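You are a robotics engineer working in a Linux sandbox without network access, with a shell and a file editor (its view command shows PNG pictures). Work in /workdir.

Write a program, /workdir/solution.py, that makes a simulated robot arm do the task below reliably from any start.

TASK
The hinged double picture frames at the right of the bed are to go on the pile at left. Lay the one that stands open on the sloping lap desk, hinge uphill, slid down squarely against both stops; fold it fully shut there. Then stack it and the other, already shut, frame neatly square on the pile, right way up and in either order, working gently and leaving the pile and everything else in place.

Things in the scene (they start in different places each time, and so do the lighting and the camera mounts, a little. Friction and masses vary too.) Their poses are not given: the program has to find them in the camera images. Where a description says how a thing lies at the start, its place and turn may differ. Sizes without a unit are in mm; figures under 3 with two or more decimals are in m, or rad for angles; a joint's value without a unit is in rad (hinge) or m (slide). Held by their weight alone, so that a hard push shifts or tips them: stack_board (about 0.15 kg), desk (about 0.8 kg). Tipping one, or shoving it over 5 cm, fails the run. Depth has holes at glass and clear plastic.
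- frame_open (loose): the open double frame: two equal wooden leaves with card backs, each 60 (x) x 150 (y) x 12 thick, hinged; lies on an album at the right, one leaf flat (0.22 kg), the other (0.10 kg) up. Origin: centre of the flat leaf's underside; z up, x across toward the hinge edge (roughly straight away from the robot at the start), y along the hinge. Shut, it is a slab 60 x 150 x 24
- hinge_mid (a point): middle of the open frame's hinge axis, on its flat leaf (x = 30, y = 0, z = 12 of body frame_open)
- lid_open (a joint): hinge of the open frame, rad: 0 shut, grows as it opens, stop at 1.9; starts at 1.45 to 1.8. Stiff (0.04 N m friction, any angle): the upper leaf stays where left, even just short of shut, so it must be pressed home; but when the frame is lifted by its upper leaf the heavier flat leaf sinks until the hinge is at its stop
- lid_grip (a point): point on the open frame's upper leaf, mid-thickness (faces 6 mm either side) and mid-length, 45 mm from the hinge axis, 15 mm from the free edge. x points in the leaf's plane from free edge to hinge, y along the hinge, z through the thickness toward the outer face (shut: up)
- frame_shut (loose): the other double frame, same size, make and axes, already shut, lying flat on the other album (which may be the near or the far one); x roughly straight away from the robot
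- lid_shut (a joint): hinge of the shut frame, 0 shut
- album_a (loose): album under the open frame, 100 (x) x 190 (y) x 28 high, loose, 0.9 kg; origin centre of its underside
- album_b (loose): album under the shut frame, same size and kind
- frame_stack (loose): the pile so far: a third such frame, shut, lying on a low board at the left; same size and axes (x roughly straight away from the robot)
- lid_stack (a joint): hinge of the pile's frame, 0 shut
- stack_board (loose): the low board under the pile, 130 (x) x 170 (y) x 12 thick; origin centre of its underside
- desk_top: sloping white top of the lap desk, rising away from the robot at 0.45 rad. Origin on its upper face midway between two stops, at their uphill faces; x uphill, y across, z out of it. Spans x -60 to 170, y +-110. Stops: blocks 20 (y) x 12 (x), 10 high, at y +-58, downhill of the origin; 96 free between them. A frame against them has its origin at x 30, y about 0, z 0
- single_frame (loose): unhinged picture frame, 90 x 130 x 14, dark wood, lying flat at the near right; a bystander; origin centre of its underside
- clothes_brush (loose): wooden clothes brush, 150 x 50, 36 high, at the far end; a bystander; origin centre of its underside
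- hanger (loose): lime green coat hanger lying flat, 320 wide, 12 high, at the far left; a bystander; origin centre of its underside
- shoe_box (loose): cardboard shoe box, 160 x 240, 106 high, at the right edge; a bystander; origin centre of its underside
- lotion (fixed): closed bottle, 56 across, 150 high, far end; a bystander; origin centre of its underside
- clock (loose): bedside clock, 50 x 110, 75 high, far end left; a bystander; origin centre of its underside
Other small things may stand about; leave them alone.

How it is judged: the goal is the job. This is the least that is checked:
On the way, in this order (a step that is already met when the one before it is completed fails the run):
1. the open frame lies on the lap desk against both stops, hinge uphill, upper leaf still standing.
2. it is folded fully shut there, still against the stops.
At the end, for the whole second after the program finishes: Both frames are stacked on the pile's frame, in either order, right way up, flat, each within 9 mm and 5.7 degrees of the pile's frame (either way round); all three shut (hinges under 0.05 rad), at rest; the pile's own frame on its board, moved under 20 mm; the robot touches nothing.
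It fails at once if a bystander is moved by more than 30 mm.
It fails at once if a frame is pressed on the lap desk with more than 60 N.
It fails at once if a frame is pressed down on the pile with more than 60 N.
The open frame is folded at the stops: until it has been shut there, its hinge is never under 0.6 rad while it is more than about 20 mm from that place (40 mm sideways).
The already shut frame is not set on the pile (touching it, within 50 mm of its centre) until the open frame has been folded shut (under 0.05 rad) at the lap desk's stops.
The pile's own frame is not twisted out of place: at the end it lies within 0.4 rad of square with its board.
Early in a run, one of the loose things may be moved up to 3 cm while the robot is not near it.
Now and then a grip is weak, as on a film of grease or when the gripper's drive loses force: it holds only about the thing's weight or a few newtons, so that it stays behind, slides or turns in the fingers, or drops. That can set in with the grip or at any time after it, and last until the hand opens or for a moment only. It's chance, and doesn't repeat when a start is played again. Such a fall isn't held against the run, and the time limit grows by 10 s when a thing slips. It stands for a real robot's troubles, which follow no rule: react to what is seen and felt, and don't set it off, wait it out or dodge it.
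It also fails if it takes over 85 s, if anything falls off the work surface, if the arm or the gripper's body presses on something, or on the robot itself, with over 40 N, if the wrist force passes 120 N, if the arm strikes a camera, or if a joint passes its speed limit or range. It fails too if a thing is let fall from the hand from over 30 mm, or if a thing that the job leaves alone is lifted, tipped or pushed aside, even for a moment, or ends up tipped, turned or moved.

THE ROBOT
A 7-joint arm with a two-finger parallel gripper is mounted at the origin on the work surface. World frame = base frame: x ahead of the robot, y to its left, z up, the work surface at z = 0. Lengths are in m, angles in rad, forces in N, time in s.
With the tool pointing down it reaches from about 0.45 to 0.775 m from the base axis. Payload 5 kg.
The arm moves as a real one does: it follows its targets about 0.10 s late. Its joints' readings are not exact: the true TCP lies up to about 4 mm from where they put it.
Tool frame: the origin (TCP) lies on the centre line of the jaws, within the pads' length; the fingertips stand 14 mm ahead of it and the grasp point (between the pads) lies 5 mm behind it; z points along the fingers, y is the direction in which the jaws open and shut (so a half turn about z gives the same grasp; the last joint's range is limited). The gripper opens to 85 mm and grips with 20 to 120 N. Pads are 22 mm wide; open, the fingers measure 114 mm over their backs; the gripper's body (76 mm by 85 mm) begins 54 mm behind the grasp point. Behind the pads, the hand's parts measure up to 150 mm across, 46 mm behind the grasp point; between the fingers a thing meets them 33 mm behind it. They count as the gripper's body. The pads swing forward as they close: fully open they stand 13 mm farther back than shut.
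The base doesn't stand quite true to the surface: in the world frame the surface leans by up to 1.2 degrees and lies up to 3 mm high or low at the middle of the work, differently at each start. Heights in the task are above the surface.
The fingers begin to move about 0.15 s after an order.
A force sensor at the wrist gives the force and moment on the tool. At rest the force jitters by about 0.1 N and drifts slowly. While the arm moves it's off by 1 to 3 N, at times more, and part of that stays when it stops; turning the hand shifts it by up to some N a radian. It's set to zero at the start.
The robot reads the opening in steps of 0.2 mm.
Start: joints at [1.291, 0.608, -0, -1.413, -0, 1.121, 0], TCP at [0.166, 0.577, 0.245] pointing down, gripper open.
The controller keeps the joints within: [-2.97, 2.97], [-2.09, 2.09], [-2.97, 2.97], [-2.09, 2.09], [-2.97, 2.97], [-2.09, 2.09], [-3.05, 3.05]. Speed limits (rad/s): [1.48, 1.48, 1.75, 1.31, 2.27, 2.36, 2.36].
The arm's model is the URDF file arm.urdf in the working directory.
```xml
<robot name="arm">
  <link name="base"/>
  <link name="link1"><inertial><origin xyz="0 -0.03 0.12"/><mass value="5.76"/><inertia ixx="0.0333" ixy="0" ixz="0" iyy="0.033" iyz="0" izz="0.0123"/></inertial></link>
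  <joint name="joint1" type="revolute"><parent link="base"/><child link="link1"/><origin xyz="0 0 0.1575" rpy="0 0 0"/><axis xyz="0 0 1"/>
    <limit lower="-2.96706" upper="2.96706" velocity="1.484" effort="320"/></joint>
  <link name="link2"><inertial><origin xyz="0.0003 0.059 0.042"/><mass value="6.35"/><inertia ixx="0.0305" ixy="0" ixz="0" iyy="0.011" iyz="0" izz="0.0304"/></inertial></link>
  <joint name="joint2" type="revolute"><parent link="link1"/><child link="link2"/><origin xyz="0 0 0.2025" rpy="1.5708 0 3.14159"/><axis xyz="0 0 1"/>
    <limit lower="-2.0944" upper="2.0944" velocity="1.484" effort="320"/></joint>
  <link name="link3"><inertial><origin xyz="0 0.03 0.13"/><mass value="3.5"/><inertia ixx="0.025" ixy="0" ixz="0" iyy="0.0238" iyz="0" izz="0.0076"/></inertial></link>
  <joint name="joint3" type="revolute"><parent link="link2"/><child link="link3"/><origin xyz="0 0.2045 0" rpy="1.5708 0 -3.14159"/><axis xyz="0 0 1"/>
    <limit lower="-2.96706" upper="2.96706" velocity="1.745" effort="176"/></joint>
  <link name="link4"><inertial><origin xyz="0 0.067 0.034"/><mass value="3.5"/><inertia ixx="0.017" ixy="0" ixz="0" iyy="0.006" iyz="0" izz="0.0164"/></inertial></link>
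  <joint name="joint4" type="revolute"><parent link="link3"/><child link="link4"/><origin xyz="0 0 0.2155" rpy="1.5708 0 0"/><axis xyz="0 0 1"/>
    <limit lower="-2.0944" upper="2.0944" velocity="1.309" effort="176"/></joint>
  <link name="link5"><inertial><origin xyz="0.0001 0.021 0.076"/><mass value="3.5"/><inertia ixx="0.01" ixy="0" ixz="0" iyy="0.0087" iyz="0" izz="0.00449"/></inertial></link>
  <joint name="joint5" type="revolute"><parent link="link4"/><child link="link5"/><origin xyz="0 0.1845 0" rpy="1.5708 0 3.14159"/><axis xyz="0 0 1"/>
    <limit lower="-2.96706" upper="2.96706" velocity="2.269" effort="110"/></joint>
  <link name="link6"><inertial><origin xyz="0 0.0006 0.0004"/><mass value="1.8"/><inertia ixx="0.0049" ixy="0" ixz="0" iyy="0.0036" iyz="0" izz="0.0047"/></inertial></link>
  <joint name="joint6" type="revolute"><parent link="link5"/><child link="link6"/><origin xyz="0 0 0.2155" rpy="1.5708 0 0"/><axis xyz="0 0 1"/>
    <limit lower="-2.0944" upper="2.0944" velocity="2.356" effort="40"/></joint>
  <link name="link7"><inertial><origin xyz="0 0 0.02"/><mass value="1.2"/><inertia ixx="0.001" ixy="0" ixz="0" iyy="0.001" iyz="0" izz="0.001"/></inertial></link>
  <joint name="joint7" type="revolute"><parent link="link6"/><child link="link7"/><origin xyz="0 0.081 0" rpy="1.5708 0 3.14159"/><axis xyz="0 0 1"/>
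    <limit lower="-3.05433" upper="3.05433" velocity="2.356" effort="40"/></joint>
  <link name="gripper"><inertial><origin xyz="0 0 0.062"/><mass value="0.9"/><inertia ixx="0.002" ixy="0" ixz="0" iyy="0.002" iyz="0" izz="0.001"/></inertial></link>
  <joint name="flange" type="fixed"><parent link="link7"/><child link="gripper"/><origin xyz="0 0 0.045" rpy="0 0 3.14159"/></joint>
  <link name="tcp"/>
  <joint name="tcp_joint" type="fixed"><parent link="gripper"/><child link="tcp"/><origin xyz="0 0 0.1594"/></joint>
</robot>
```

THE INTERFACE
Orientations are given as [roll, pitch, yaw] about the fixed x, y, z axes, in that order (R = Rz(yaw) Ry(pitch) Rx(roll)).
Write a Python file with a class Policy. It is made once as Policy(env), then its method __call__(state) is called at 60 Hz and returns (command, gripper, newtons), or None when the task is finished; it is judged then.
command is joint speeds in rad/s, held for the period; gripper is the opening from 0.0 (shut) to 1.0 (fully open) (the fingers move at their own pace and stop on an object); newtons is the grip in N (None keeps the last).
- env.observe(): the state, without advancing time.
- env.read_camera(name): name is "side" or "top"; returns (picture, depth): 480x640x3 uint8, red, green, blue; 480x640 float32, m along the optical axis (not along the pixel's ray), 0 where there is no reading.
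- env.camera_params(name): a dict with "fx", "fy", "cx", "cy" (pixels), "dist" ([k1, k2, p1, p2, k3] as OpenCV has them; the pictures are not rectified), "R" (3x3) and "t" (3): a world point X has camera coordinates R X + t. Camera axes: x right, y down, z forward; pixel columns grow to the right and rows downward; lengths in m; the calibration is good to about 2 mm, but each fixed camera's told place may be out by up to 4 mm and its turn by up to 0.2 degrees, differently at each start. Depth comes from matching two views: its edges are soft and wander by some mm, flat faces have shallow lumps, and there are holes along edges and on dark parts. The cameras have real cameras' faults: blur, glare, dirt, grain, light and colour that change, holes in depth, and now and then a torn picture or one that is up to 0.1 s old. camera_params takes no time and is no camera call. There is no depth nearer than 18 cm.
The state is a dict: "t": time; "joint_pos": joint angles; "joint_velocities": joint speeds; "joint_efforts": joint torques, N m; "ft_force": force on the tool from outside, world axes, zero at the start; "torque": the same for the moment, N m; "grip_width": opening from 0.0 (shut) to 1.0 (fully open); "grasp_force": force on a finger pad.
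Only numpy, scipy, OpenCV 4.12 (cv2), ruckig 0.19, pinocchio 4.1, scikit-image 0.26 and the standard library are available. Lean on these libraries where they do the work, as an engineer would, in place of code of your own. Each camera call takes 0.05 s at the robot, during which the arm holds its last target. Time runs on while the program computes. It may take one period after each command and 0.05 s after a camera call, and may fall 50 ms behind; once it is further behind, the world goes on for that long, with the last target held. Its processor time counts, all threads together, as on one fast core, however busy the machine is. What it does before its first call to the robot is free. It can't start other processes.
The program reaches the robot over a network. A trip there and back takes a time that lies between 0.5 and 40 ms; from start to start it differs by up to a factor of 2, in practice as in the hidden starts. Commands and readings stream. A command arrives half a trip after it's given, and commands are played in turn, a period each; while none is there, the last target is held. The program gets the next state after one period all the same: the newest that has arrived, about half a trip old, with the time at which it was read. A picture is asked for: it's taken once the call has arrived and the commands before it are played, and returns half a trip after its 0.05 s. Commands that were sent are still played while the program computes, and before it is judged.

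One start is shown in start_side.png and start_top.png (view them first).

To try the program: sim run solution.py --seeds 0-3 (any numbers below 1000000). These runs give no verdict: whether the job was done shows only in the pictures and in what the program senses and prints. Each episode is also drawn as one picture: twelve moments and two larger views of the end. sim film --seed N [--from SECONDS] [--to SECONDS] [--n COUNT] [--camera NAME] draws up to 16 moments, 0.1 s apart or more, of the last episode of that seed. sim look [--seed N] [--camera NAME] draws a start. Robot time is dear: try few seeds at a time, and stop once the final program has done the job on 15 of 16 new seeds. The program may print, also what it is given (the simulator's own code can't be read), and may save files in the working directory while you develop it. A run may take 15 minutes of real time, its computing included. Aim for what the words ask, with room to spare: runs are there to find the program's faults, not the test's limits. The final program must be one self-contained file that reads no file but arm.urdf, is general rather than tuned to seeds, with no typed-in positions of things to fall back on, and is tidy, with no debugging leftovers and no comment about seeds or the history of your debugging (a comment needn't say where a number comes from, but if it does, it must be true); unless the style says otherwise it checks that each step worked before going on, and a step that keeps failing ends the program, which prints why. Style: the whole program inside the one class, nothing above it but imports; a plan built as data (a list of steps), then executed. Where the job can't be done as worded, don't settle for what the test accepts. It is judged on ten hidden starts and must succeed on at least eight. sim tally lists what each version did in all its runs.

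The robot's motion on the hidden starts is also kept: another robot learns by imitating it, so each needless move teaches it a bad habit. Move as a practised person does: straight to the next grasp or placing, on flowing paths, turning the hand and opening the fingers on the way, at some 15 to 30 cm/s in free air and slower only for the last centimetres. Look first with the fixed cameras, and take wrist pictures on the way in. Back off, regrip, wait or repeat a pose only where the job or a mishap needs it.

```bash
cd /workdir; ls -la; sim --help; nproc; python3 -V
```

View /workdir/start_side.png

View /workdir/start_top.png

```text
total 780
drwxr-xr-x  3 agent agent   4096 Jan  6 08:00 .
drwxr-xr-x 23 root  root    4096 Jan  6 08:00 ..
-rw-r--r--  1 agent agent   3293 Jan  1  1970 arm.urdf
drwxr-xr-x  2 agent agent   4096 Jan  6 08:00 pics
-rw-r--r--  1 agent agent 402548 Jan  1  1970 start_side.png
-rw-r--r--  1 agent agent 373259 Jan  1  1970 start_top.png
usage: sim [-h] {run,look,film,tally} ...

positional arguments:
  {run,look,film,tally}

options:
  -h, --help            show this help message and exit
4
Python 3.13.15
```

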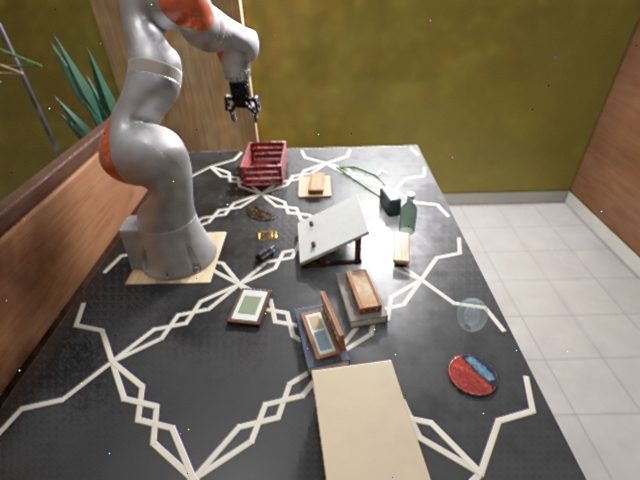

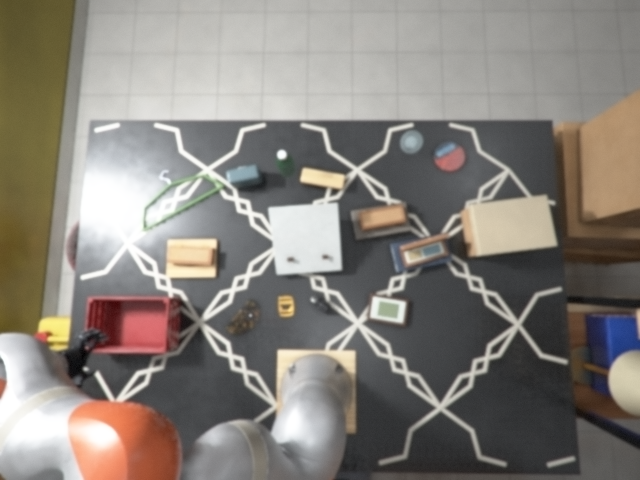

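```bash
cd /workdir; for c in run look film tally; do sim $c --help; done; ls pics; sim tally; pip list 2>/dev/null
```

```text
usage: sim run [-h] [--seeds SEEDS] [--film] program

positional arguments:
  program

options:
  -h, --help     show this help message and exit
  --seeds SEEDS
  --film
usage: sim look [-h] [--seed SEED] [--camera CAMERA]

options:
  -h, --help       show this help message and exit
  --seed SEED
  --camera CAMERA
usage: sim film [-h] [--seed SEED] [--from START] [--to STOP] [--n N]
                [--camera CAMERA]

options:
  -h, --help       show this help message and exit
  --seed SEED
  --from START
  --to STOP
  --n N
  --camera CAMERA
usage: sim tally [-h] [program]

positional arguments:
  program

options:
  -h, --help  show this help message and exit
no runs yet
```

```bash
cd /workdir; mkdir -p data; cat > grab.py <<'E'
import numpy as np, pickle, os, time
class Policy:
    def __init__(s, env):
        s.env=env; s.n=0
    def __call__(s, st):
        e=s.env
        d={'state':st}
        for c in ('top','side'):
            d[c+'_p']=e.camera_params(c)
            d[c]=[]
        for i in range(4):
            for c in ('top','side'):
                d[c].append(e.read_camera(c))
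        print(st, e.observe()['t'])
        print(d['top_p'], d['side_p'])
        k=len(os.listdir('data'))
        pickle.dump(d,open('data/g%d.pkl'%k,'wb'))
        return None
E
time sim run grab.py --seeds 0-0; ls data pics
```

```text
seed 0: ran (1.92 s)
  peaks (forces smoothed over 0.04 s; joint_speed as a share of its limit): {'wrist_N': 0.03, 'joint_speed': 0.0}
  printed:
    {'t': 0.0, 'joint_pos': array([ 1.29098195e+00,  6.07790153e-01,  3.45416281e-05, -1.41319284e+00,
           -8.12249039e-08,  1.12055258e+00,  3.40057775e-05]), 'joint_velocities': array([-0.00174512, -0.00063756, -0.00136423, -0.00017332,  0.00090239,
            0.00227503,  0.00027865]), 'joint_efforts': array([-2.38787932e-01, -5.86973056e+01, -4.64082004e-01,  2.37695532e+01,
           -6.41905922e-01,  2.77121684e-02,  1.91558931e-02]), 'ft_force': array([0., 0., 0.]), 'torque': array([-0.0021255 , -0.00137485, -0.00319708]), 'grasp_force': 0.0, 'grip_width': 1.0009133489461357} 0.6083
    {'fx': 348.1066666666666, 'fy': 348.1066666666666, 'cx': 328.3533333333333, 'cy': 240.67333333333332, 'dist': array([0., 0., 0., 0., 0.]), 'R': array([[ 0.01245535, -0.99986099, -0.01108426],
           [-0.99253921, -0.01101802, -0.12142698],
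           [ 0.12128798,  0.01251398, -0.99253848]]), 't': array([-0.07053119,  0.48910421,  1.17735888])} {'fx': 390.7, 'fy': 390.15, 'cx': 324.14, 'cy': 242.49, 'dist': array([-0.05513,  0.06234, -0.00062,  0.00087, -0.02063]), 'R': array([[ 0.9998621 , -0.01217595, -0.01129294],
           [-0.01633085, -0.59747006, -0.80172491],
           [ 0.00301457,  0.80179878, -0.59758651]]), 't': array([-0.48641154,  0.03202761,  1.2557499 ])}
1 run
data:
g0.pkl

pics:

real	0m13.401s
user	0m0.042s
sys	0m0.015s
```

```bash
cd /workdir; sed -i '/print(/d' grab.py; for s in 1 2 3 4 5 6 7; do sim run grab.py --seeds $s-$s | head -1; done; ls data pics; python3 -c "import cv2,scipy,pinocchio,ruckig,skimage;print('ok')"; python3 -c "import matplotlib"
```

```text
seed 1: ran (1.82 s)
seed 2: ran (1.82 s)
seed 3: ran (1.82 s)
seed 4: ran (1.82 s)
seed 5: ran (1.87 s)
seed 6: ran (1.82 s)
seed 7: ran (1.82 s)
data:
g0.pkl
g1.pkl
g2.pkl
g3.pkl
g4.pkl
g5.pkl
g6.pkl
g7.pkl

pics:
ok
Traceback (most recent call last):
  File "<string>", line 1, in <module>
    import matplotlib
ModuleNotFoundError: No module named 'matplotlib'
```

```bash
cd /workdir; cat > v.py <<'E'
import pickle,numpy as np,cv2
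T=[];S=[]
for k in range(8):
    d=pickle.load(open(f'data/g{k}.pkl','rb'))
    T.append(cv2.resize(d['top'][0][0][130:350,130:570,::-1],None,fx=2,fy=2,interpolation=cv2.INTER_CUBIC))
    S.append(cv2.resize(d['side'][0][0][140:420,200:480,::-1],None,fx=1.7,fy=1.7,interpolation=cv2.INTER_CUBIC))
    for c in('top','side'):
        p=d[c+'_p'];print(k,c,-p['R'].T@p['t'],p['fx'])
cv2.imwrite('t.png',np.vstack([np.hstack(T[i:i+2]) for i in range(0,8,2)]))
cv2.imwrite('s.png',np.vstack([np.hstack(S[i:i+4]) for i in range(0,8,4)]))
E
python3 v.py
```

View /workdir/t.png

View /workdir/s.png

```text
0 top [ 0.34353412 -0.07986586  1.22718265] 348.1066666666666
0 side [ 0.48308195 -0.99364572  0.77060352] 390.7
1 top [ 0.36495977 -0.04495987  1.21008757] 348.1066666666666
1 side [ 0.51205563 -0.98651923  0.77439425] 390.7
2 top [ 0.33674661 -0.09072776  1.20566801] 348.1066666666666
2 side [ 0.48094988 -0.98844112  0.76820223] 390.7
3 top [ 0.34556914 -0.08475279  1.23541189] 348.1066666666666
3 side [ 0.48506236 -0.98083054  0.76262457] 390.7
4 top [ 0.37573466 -0.07081066  1.23713647] 348.1066666666666
4 side [ 0.48497786 -0.97245999  0.77817257] 390.7
5 top [ 0.34820377 -0.08787539  1.23871345] 348.1066666666666
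5 side [ 0.49057251 -1.00106204  0.77408974] 390.7
6 top [ 0.35763691 -0.06638049  1.20945466] 348.1066666666666
6 side [ 0.49603683 -0.96582175  0.76243352] 390.7
7 top [ 0.31891013 -0.0857713   1.21568308] 348.1066666666666
7 side [ 0.46877721 -1.00446349  0.75694977] 390.7
```

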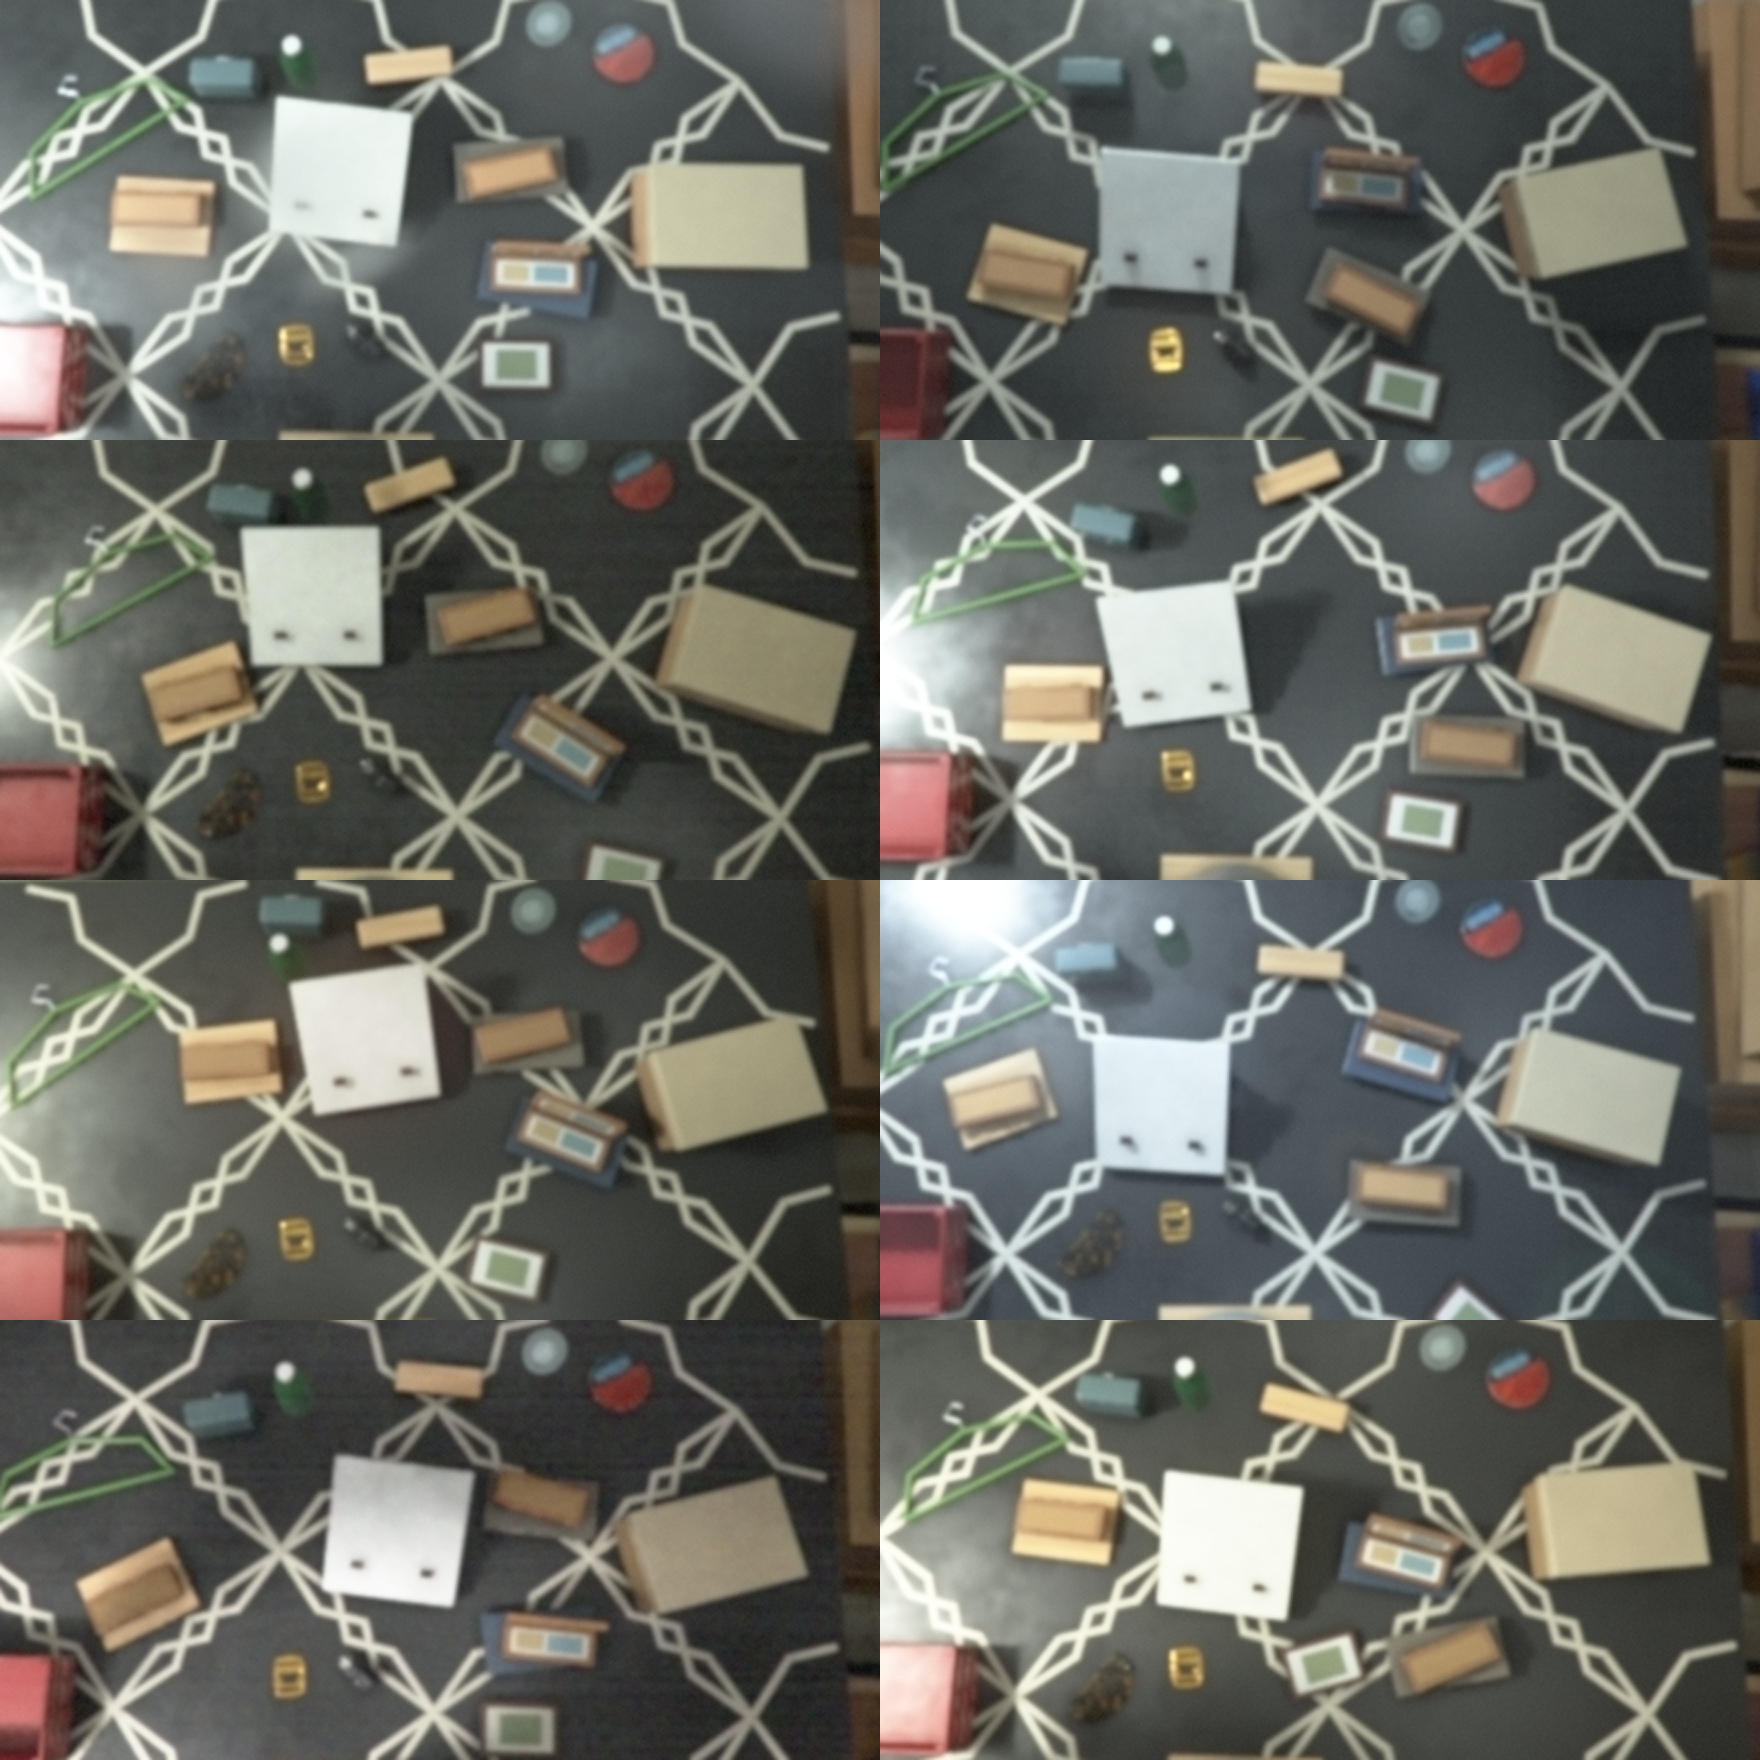

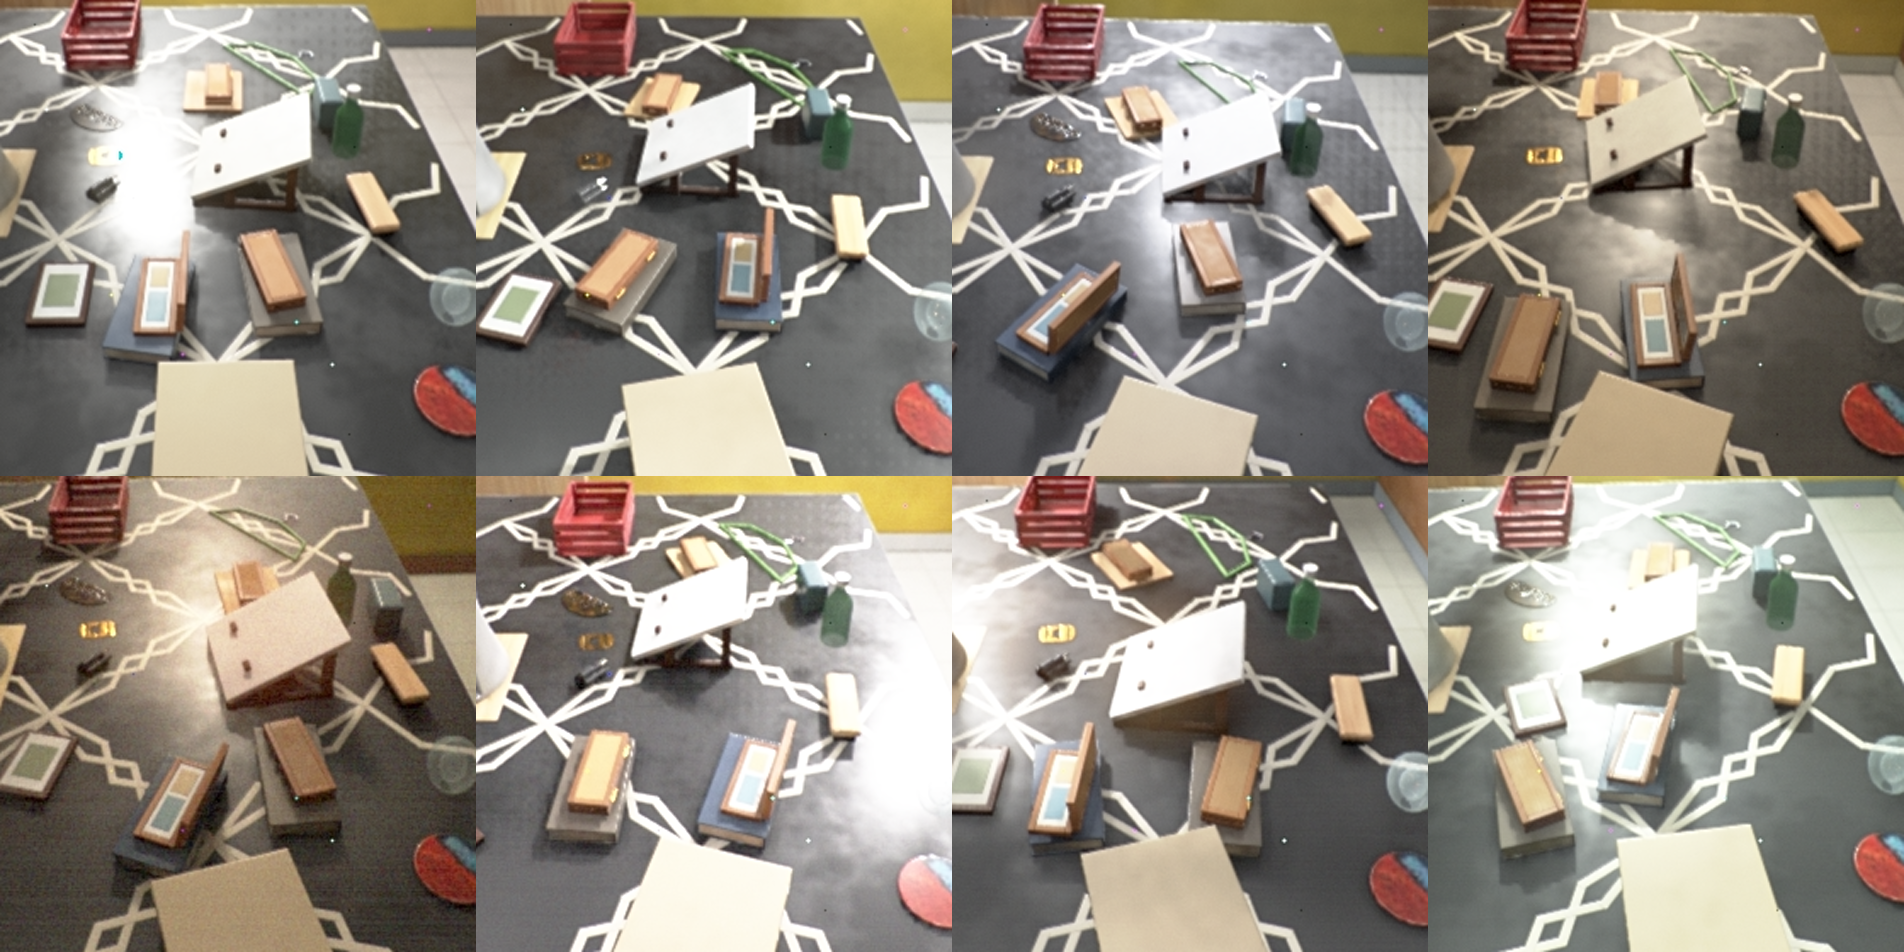

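```bash
cd /workdir; cat > v2.py <<'E'
import pickle,numpy as np,cv2
def cloud(p,dep):
    K=np.array([[p['fx'],0,p['cx']],[0,p['fy'],p['cy']],[0,0,1]])
    u,v=np.meshgrid(np.arange(640.),np.arange(480.))
    n=cv2.undistortPoints(np.stack([u,v],-1).reshape(-1,1,2),K,p['dist']).reshape(480,640,2)
    P=np.dstack([n,np.ones((480,640))])*dep[...,None]
    return (P-p['t'])@p['R']
if __name__=='__main__':
  T=[];S=[]
  for k in range(4):
    d=pickle.load(open(f'data/g{k}.pkl','rb'))
    for c,L,sl,f in(('top',T,np.s_[150:330,150:480],2.8),('side',S,np.s_[150:400,240:440],2.4)):
        dep=d[c][0][1]
        X=cloud(d[c+'_p'],dep)
        im=cv2.applyColorMap(np.clip((X[...,2]+.02)/.16*255,0,255).astype(np.uint8),cv2.COLORMAP_TURBO)
        im[dep==0]=0
        L.append(cv2.resize(im[sl],None,fx=f,fy=f,interpolation=cv2.INTER_NEAREST))
        a=np.array([x[1] for x in d[c]]);m=(a>0).all(0)&(np.abs(X[...,2])<.03)
        print(k,c,np.median(a.std(0)[m]))
  cv2.imwrite('t.png',np.vstack([np.hstack(T[i:i+2]) for i in range(0,4,2)]))
  cv2.imwrite('s.png',np.hstack(S))
E
python3 v2.py
```

View /workdir/t.png

View /workdir/s.png

```text
0 top 0.0024923221
0 side 0.0016229621
1 top 0.0024792408
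1 side 0.0016357475
2 top 0.0024684381
2 side 0.0016472425
3 top 0.0025933108
3 side 0.0016549015
```

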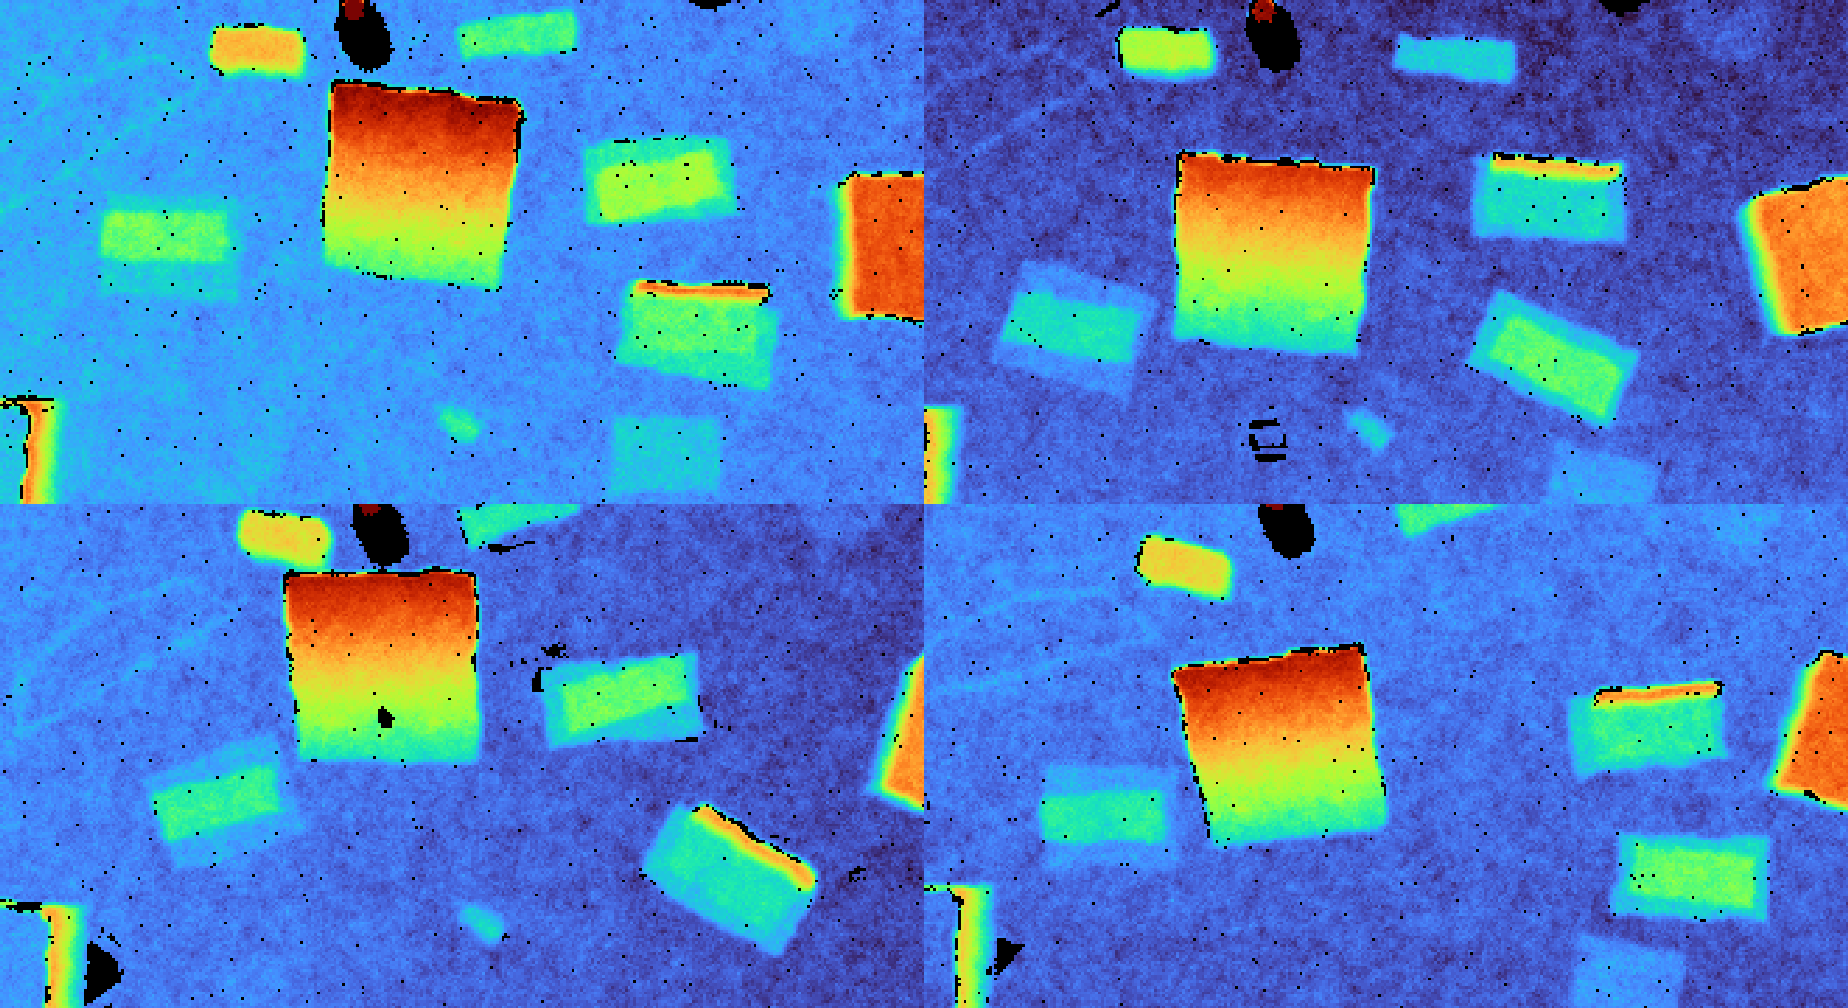

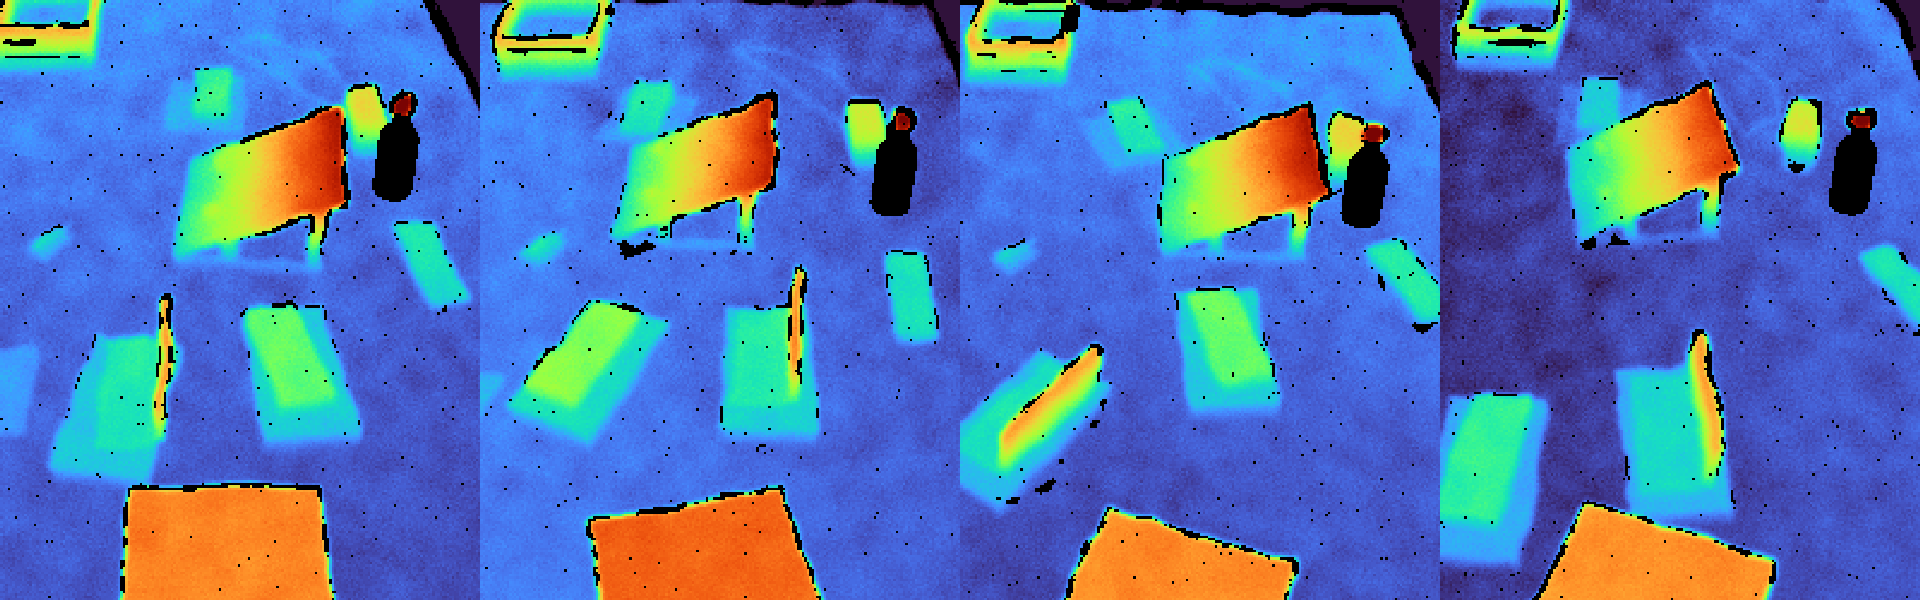

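```bash
cd /workdir; cat > v3.py <<'E'
import pickle,numpy as np,cv2
from v2 import cloud
np.set_printoptions(precision=2,suppress=True,linewidth=200)
R=[]
for k in range(8):
    d=pickle.load(open(f'data/g{k}.pkl','rb'))
    row=[]
    for c in('top','side'):
      for f in (0,3):
        dep=d[c][f][1]
        X=cloud(d[c+'_p'],dep)
        m=(dep>0)&(X[...,0]>.2)&(X[...,0]<.9)&(np.abs(X[...,1])<.6)
        P=X[m];A=np.c_[P[:,0]-.55,P[:,1],np.ones(len(P))];w=np.abs(P[:,2])<.03
        for th in(.015,.008,.006,.005,.005):
            co=np.linalg.lstsq(A[w],P[w,2],rcond=None)[0];w=np.abs(P[:,2]-A@co)<th
        print(k,c,np.degrees(co[:2]),round(co[2]*1e3,1),round((P[:,2]-A@co)[w].std()*1e3,1),end=' | ')
      a=np.array([x[1] for x in d[c]]);dep=np.median(a,0);X=cloud(d[c+'_p'],dep)
      h=X[...,2]-(co[0]*(X[...,0]-.55)+co[1]*X[...,1]+co[2])
      m=(dep>0)&(X[...,0]>.45)&(X[...,0]<.65)&(X[...,1]<-.5)&(X[...,1]>-.7)&(h>.09)&(h<.12)
      print('box',round(np.median(h[m])*1e3,1))
      row.append(cv2.applyColorMap(np.clip(h/.016*255+128,0,255).astype(np.uint8),cv2.COLORMAP_TURBO)[100:])
    R.append(np.vstack(row))
cv2.imwrite('t.png',np.hstack(R[:3]))
d=pickle.load(open(f'data/g0.pkl','rb'))
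o=[]
for f in range(4):
    X=cloud(d['side_p'],d['side'][f][1]);o.append(cv2.resize(cv2.applyColorMap(np.clip((X[...,2]+.02)/.16*255,0,255).astype(np.uint8),cv2.COLORMAP_TURBO)[260:360,255:400],None,fx=3,fy=3,interpolation=0))
cv2.imwrite('s.png',np.hstack(o))
E
python3 v3.py
```

View /workdir/t.png

View /workdir/s.png

```text
0 top [-0.19  0.61] 10.8 2.5 | 0 top [-0.22  0.62] 11.0 2.5 | box 104.7
0 side [-0.25  0.71] 0.4 2.0 | 0 side [-0.25  0.72] 0.4 2.0 | box 105.4
1 top [-0.96  0.14] -6.2 2.5 | 1 top [-0.98  0.12] -6.4 2.5 | box 105.1
1 side [-1.01 -0.02] 0.3 2.0 | 1 side [-1.02 -0.03] 0.2 2.0 | box 105.1
2 top [0.14 0.84] 0.1 2.5 | 2 top [0.13 0.83] 0.1 2.5 | box 105.0
2 side [0.35 0.84] 0.9 2.0 | 2 side [0.36 0.82] 0.7 2.0 | box 105.2
3 top [1.01 0.14] 3.0 2.5 | 3 top [1.02 0.16] 3.0 2.6 | box 105.1
3 side [1.13 0.18] -6.4 2.0 | 3 side [1.16 0.16] -6.6 2.0 | box 105.6
4 top [-0.69 -0.15] 2.5 2.5 | 4 top [-0.76 -0.14] 2.3 2.5 | box 105.1
4 side [-0.76 -0.13] -1.2 2.0 | 4 side [-0.78 -0.13] -1.0 2.0 | box 105.7
5 top [-0.1   1.01] -0.9 2.5 | 5 top [-0.09  1.  ] -0.9 2.5 | box 104.9
5 side [0.1  1.09] 1.7 2.0 | 5 side [0.03 1.07] 1.5 2.0 | box 105.8
6 top [-0.77  0.1 ] -0.7 2.5 | 6 top [-0.78  0.12] -0.7 2.5 | box 105.3
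6 side [-0.71  0.16] 4.1 2.0 | 6 side [-0.71  0.16] 4.0 2.0 | box 105.3
7 top [0.63 0.88] 5.2 2.5 | 7 top [0.61 0.88] 5.2 2.5 | box 105.2
7 side [0.52 0.91] 3.4 2.0 | 7 side [0.52 0.91] 3.3 2.1 | box 105.5
```

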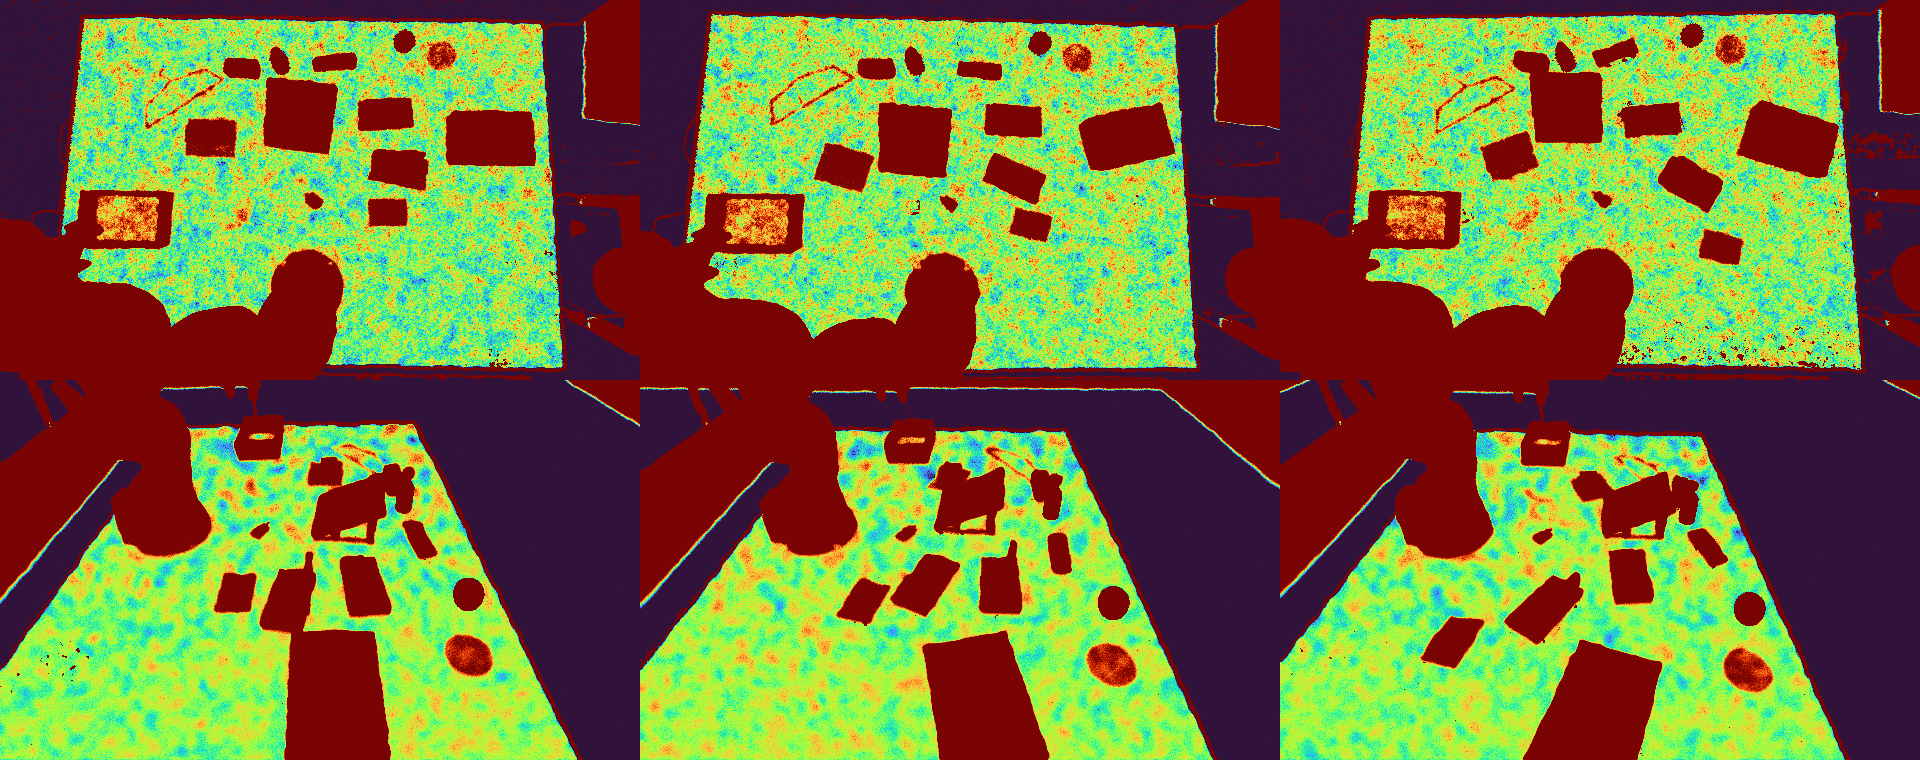

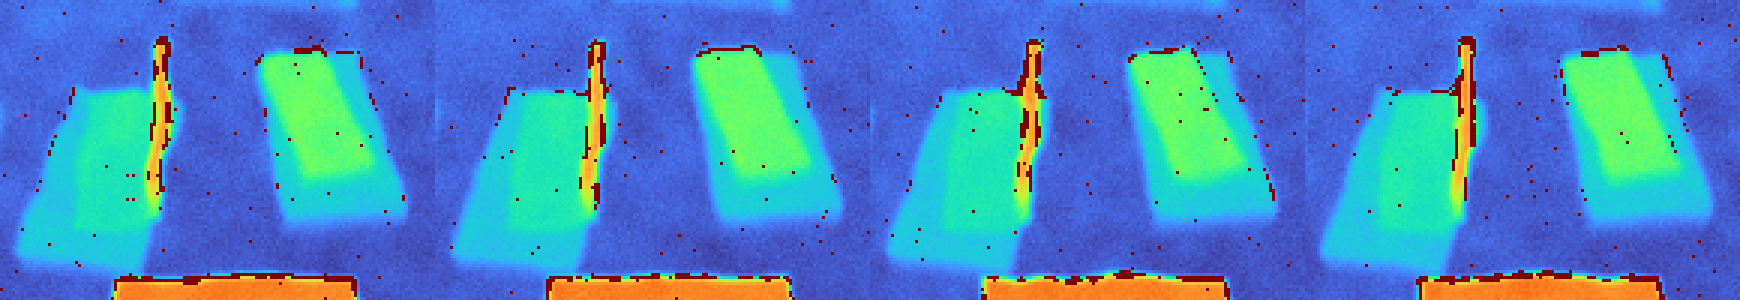

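```bash
cd /workdir; cat > v.py <<'E'
import pickle,numpy as np,cv2
rows=[]
for k in (1,0,7):
    d=pickle.load(open(f'data/g{k}.pkl','rb'))
    t=np.median([x[0] for x in d['top']],0).astype(np.uint8)[...,::-1]
    s=d['side'][0][0][...,::-1]
    f=lambda a:cv2.resize(a,None,fx=4.5,fy=4.5,interpolation=cv2.INTER_CUBIC)
    rows.append(np.hstack([f(t[180:310,165:455]),f(s[255:385,250:400])]))
cv2.imwrite('t.png',np.vstack(rows))
E
python3 v.py
```

View /workdir/t.png

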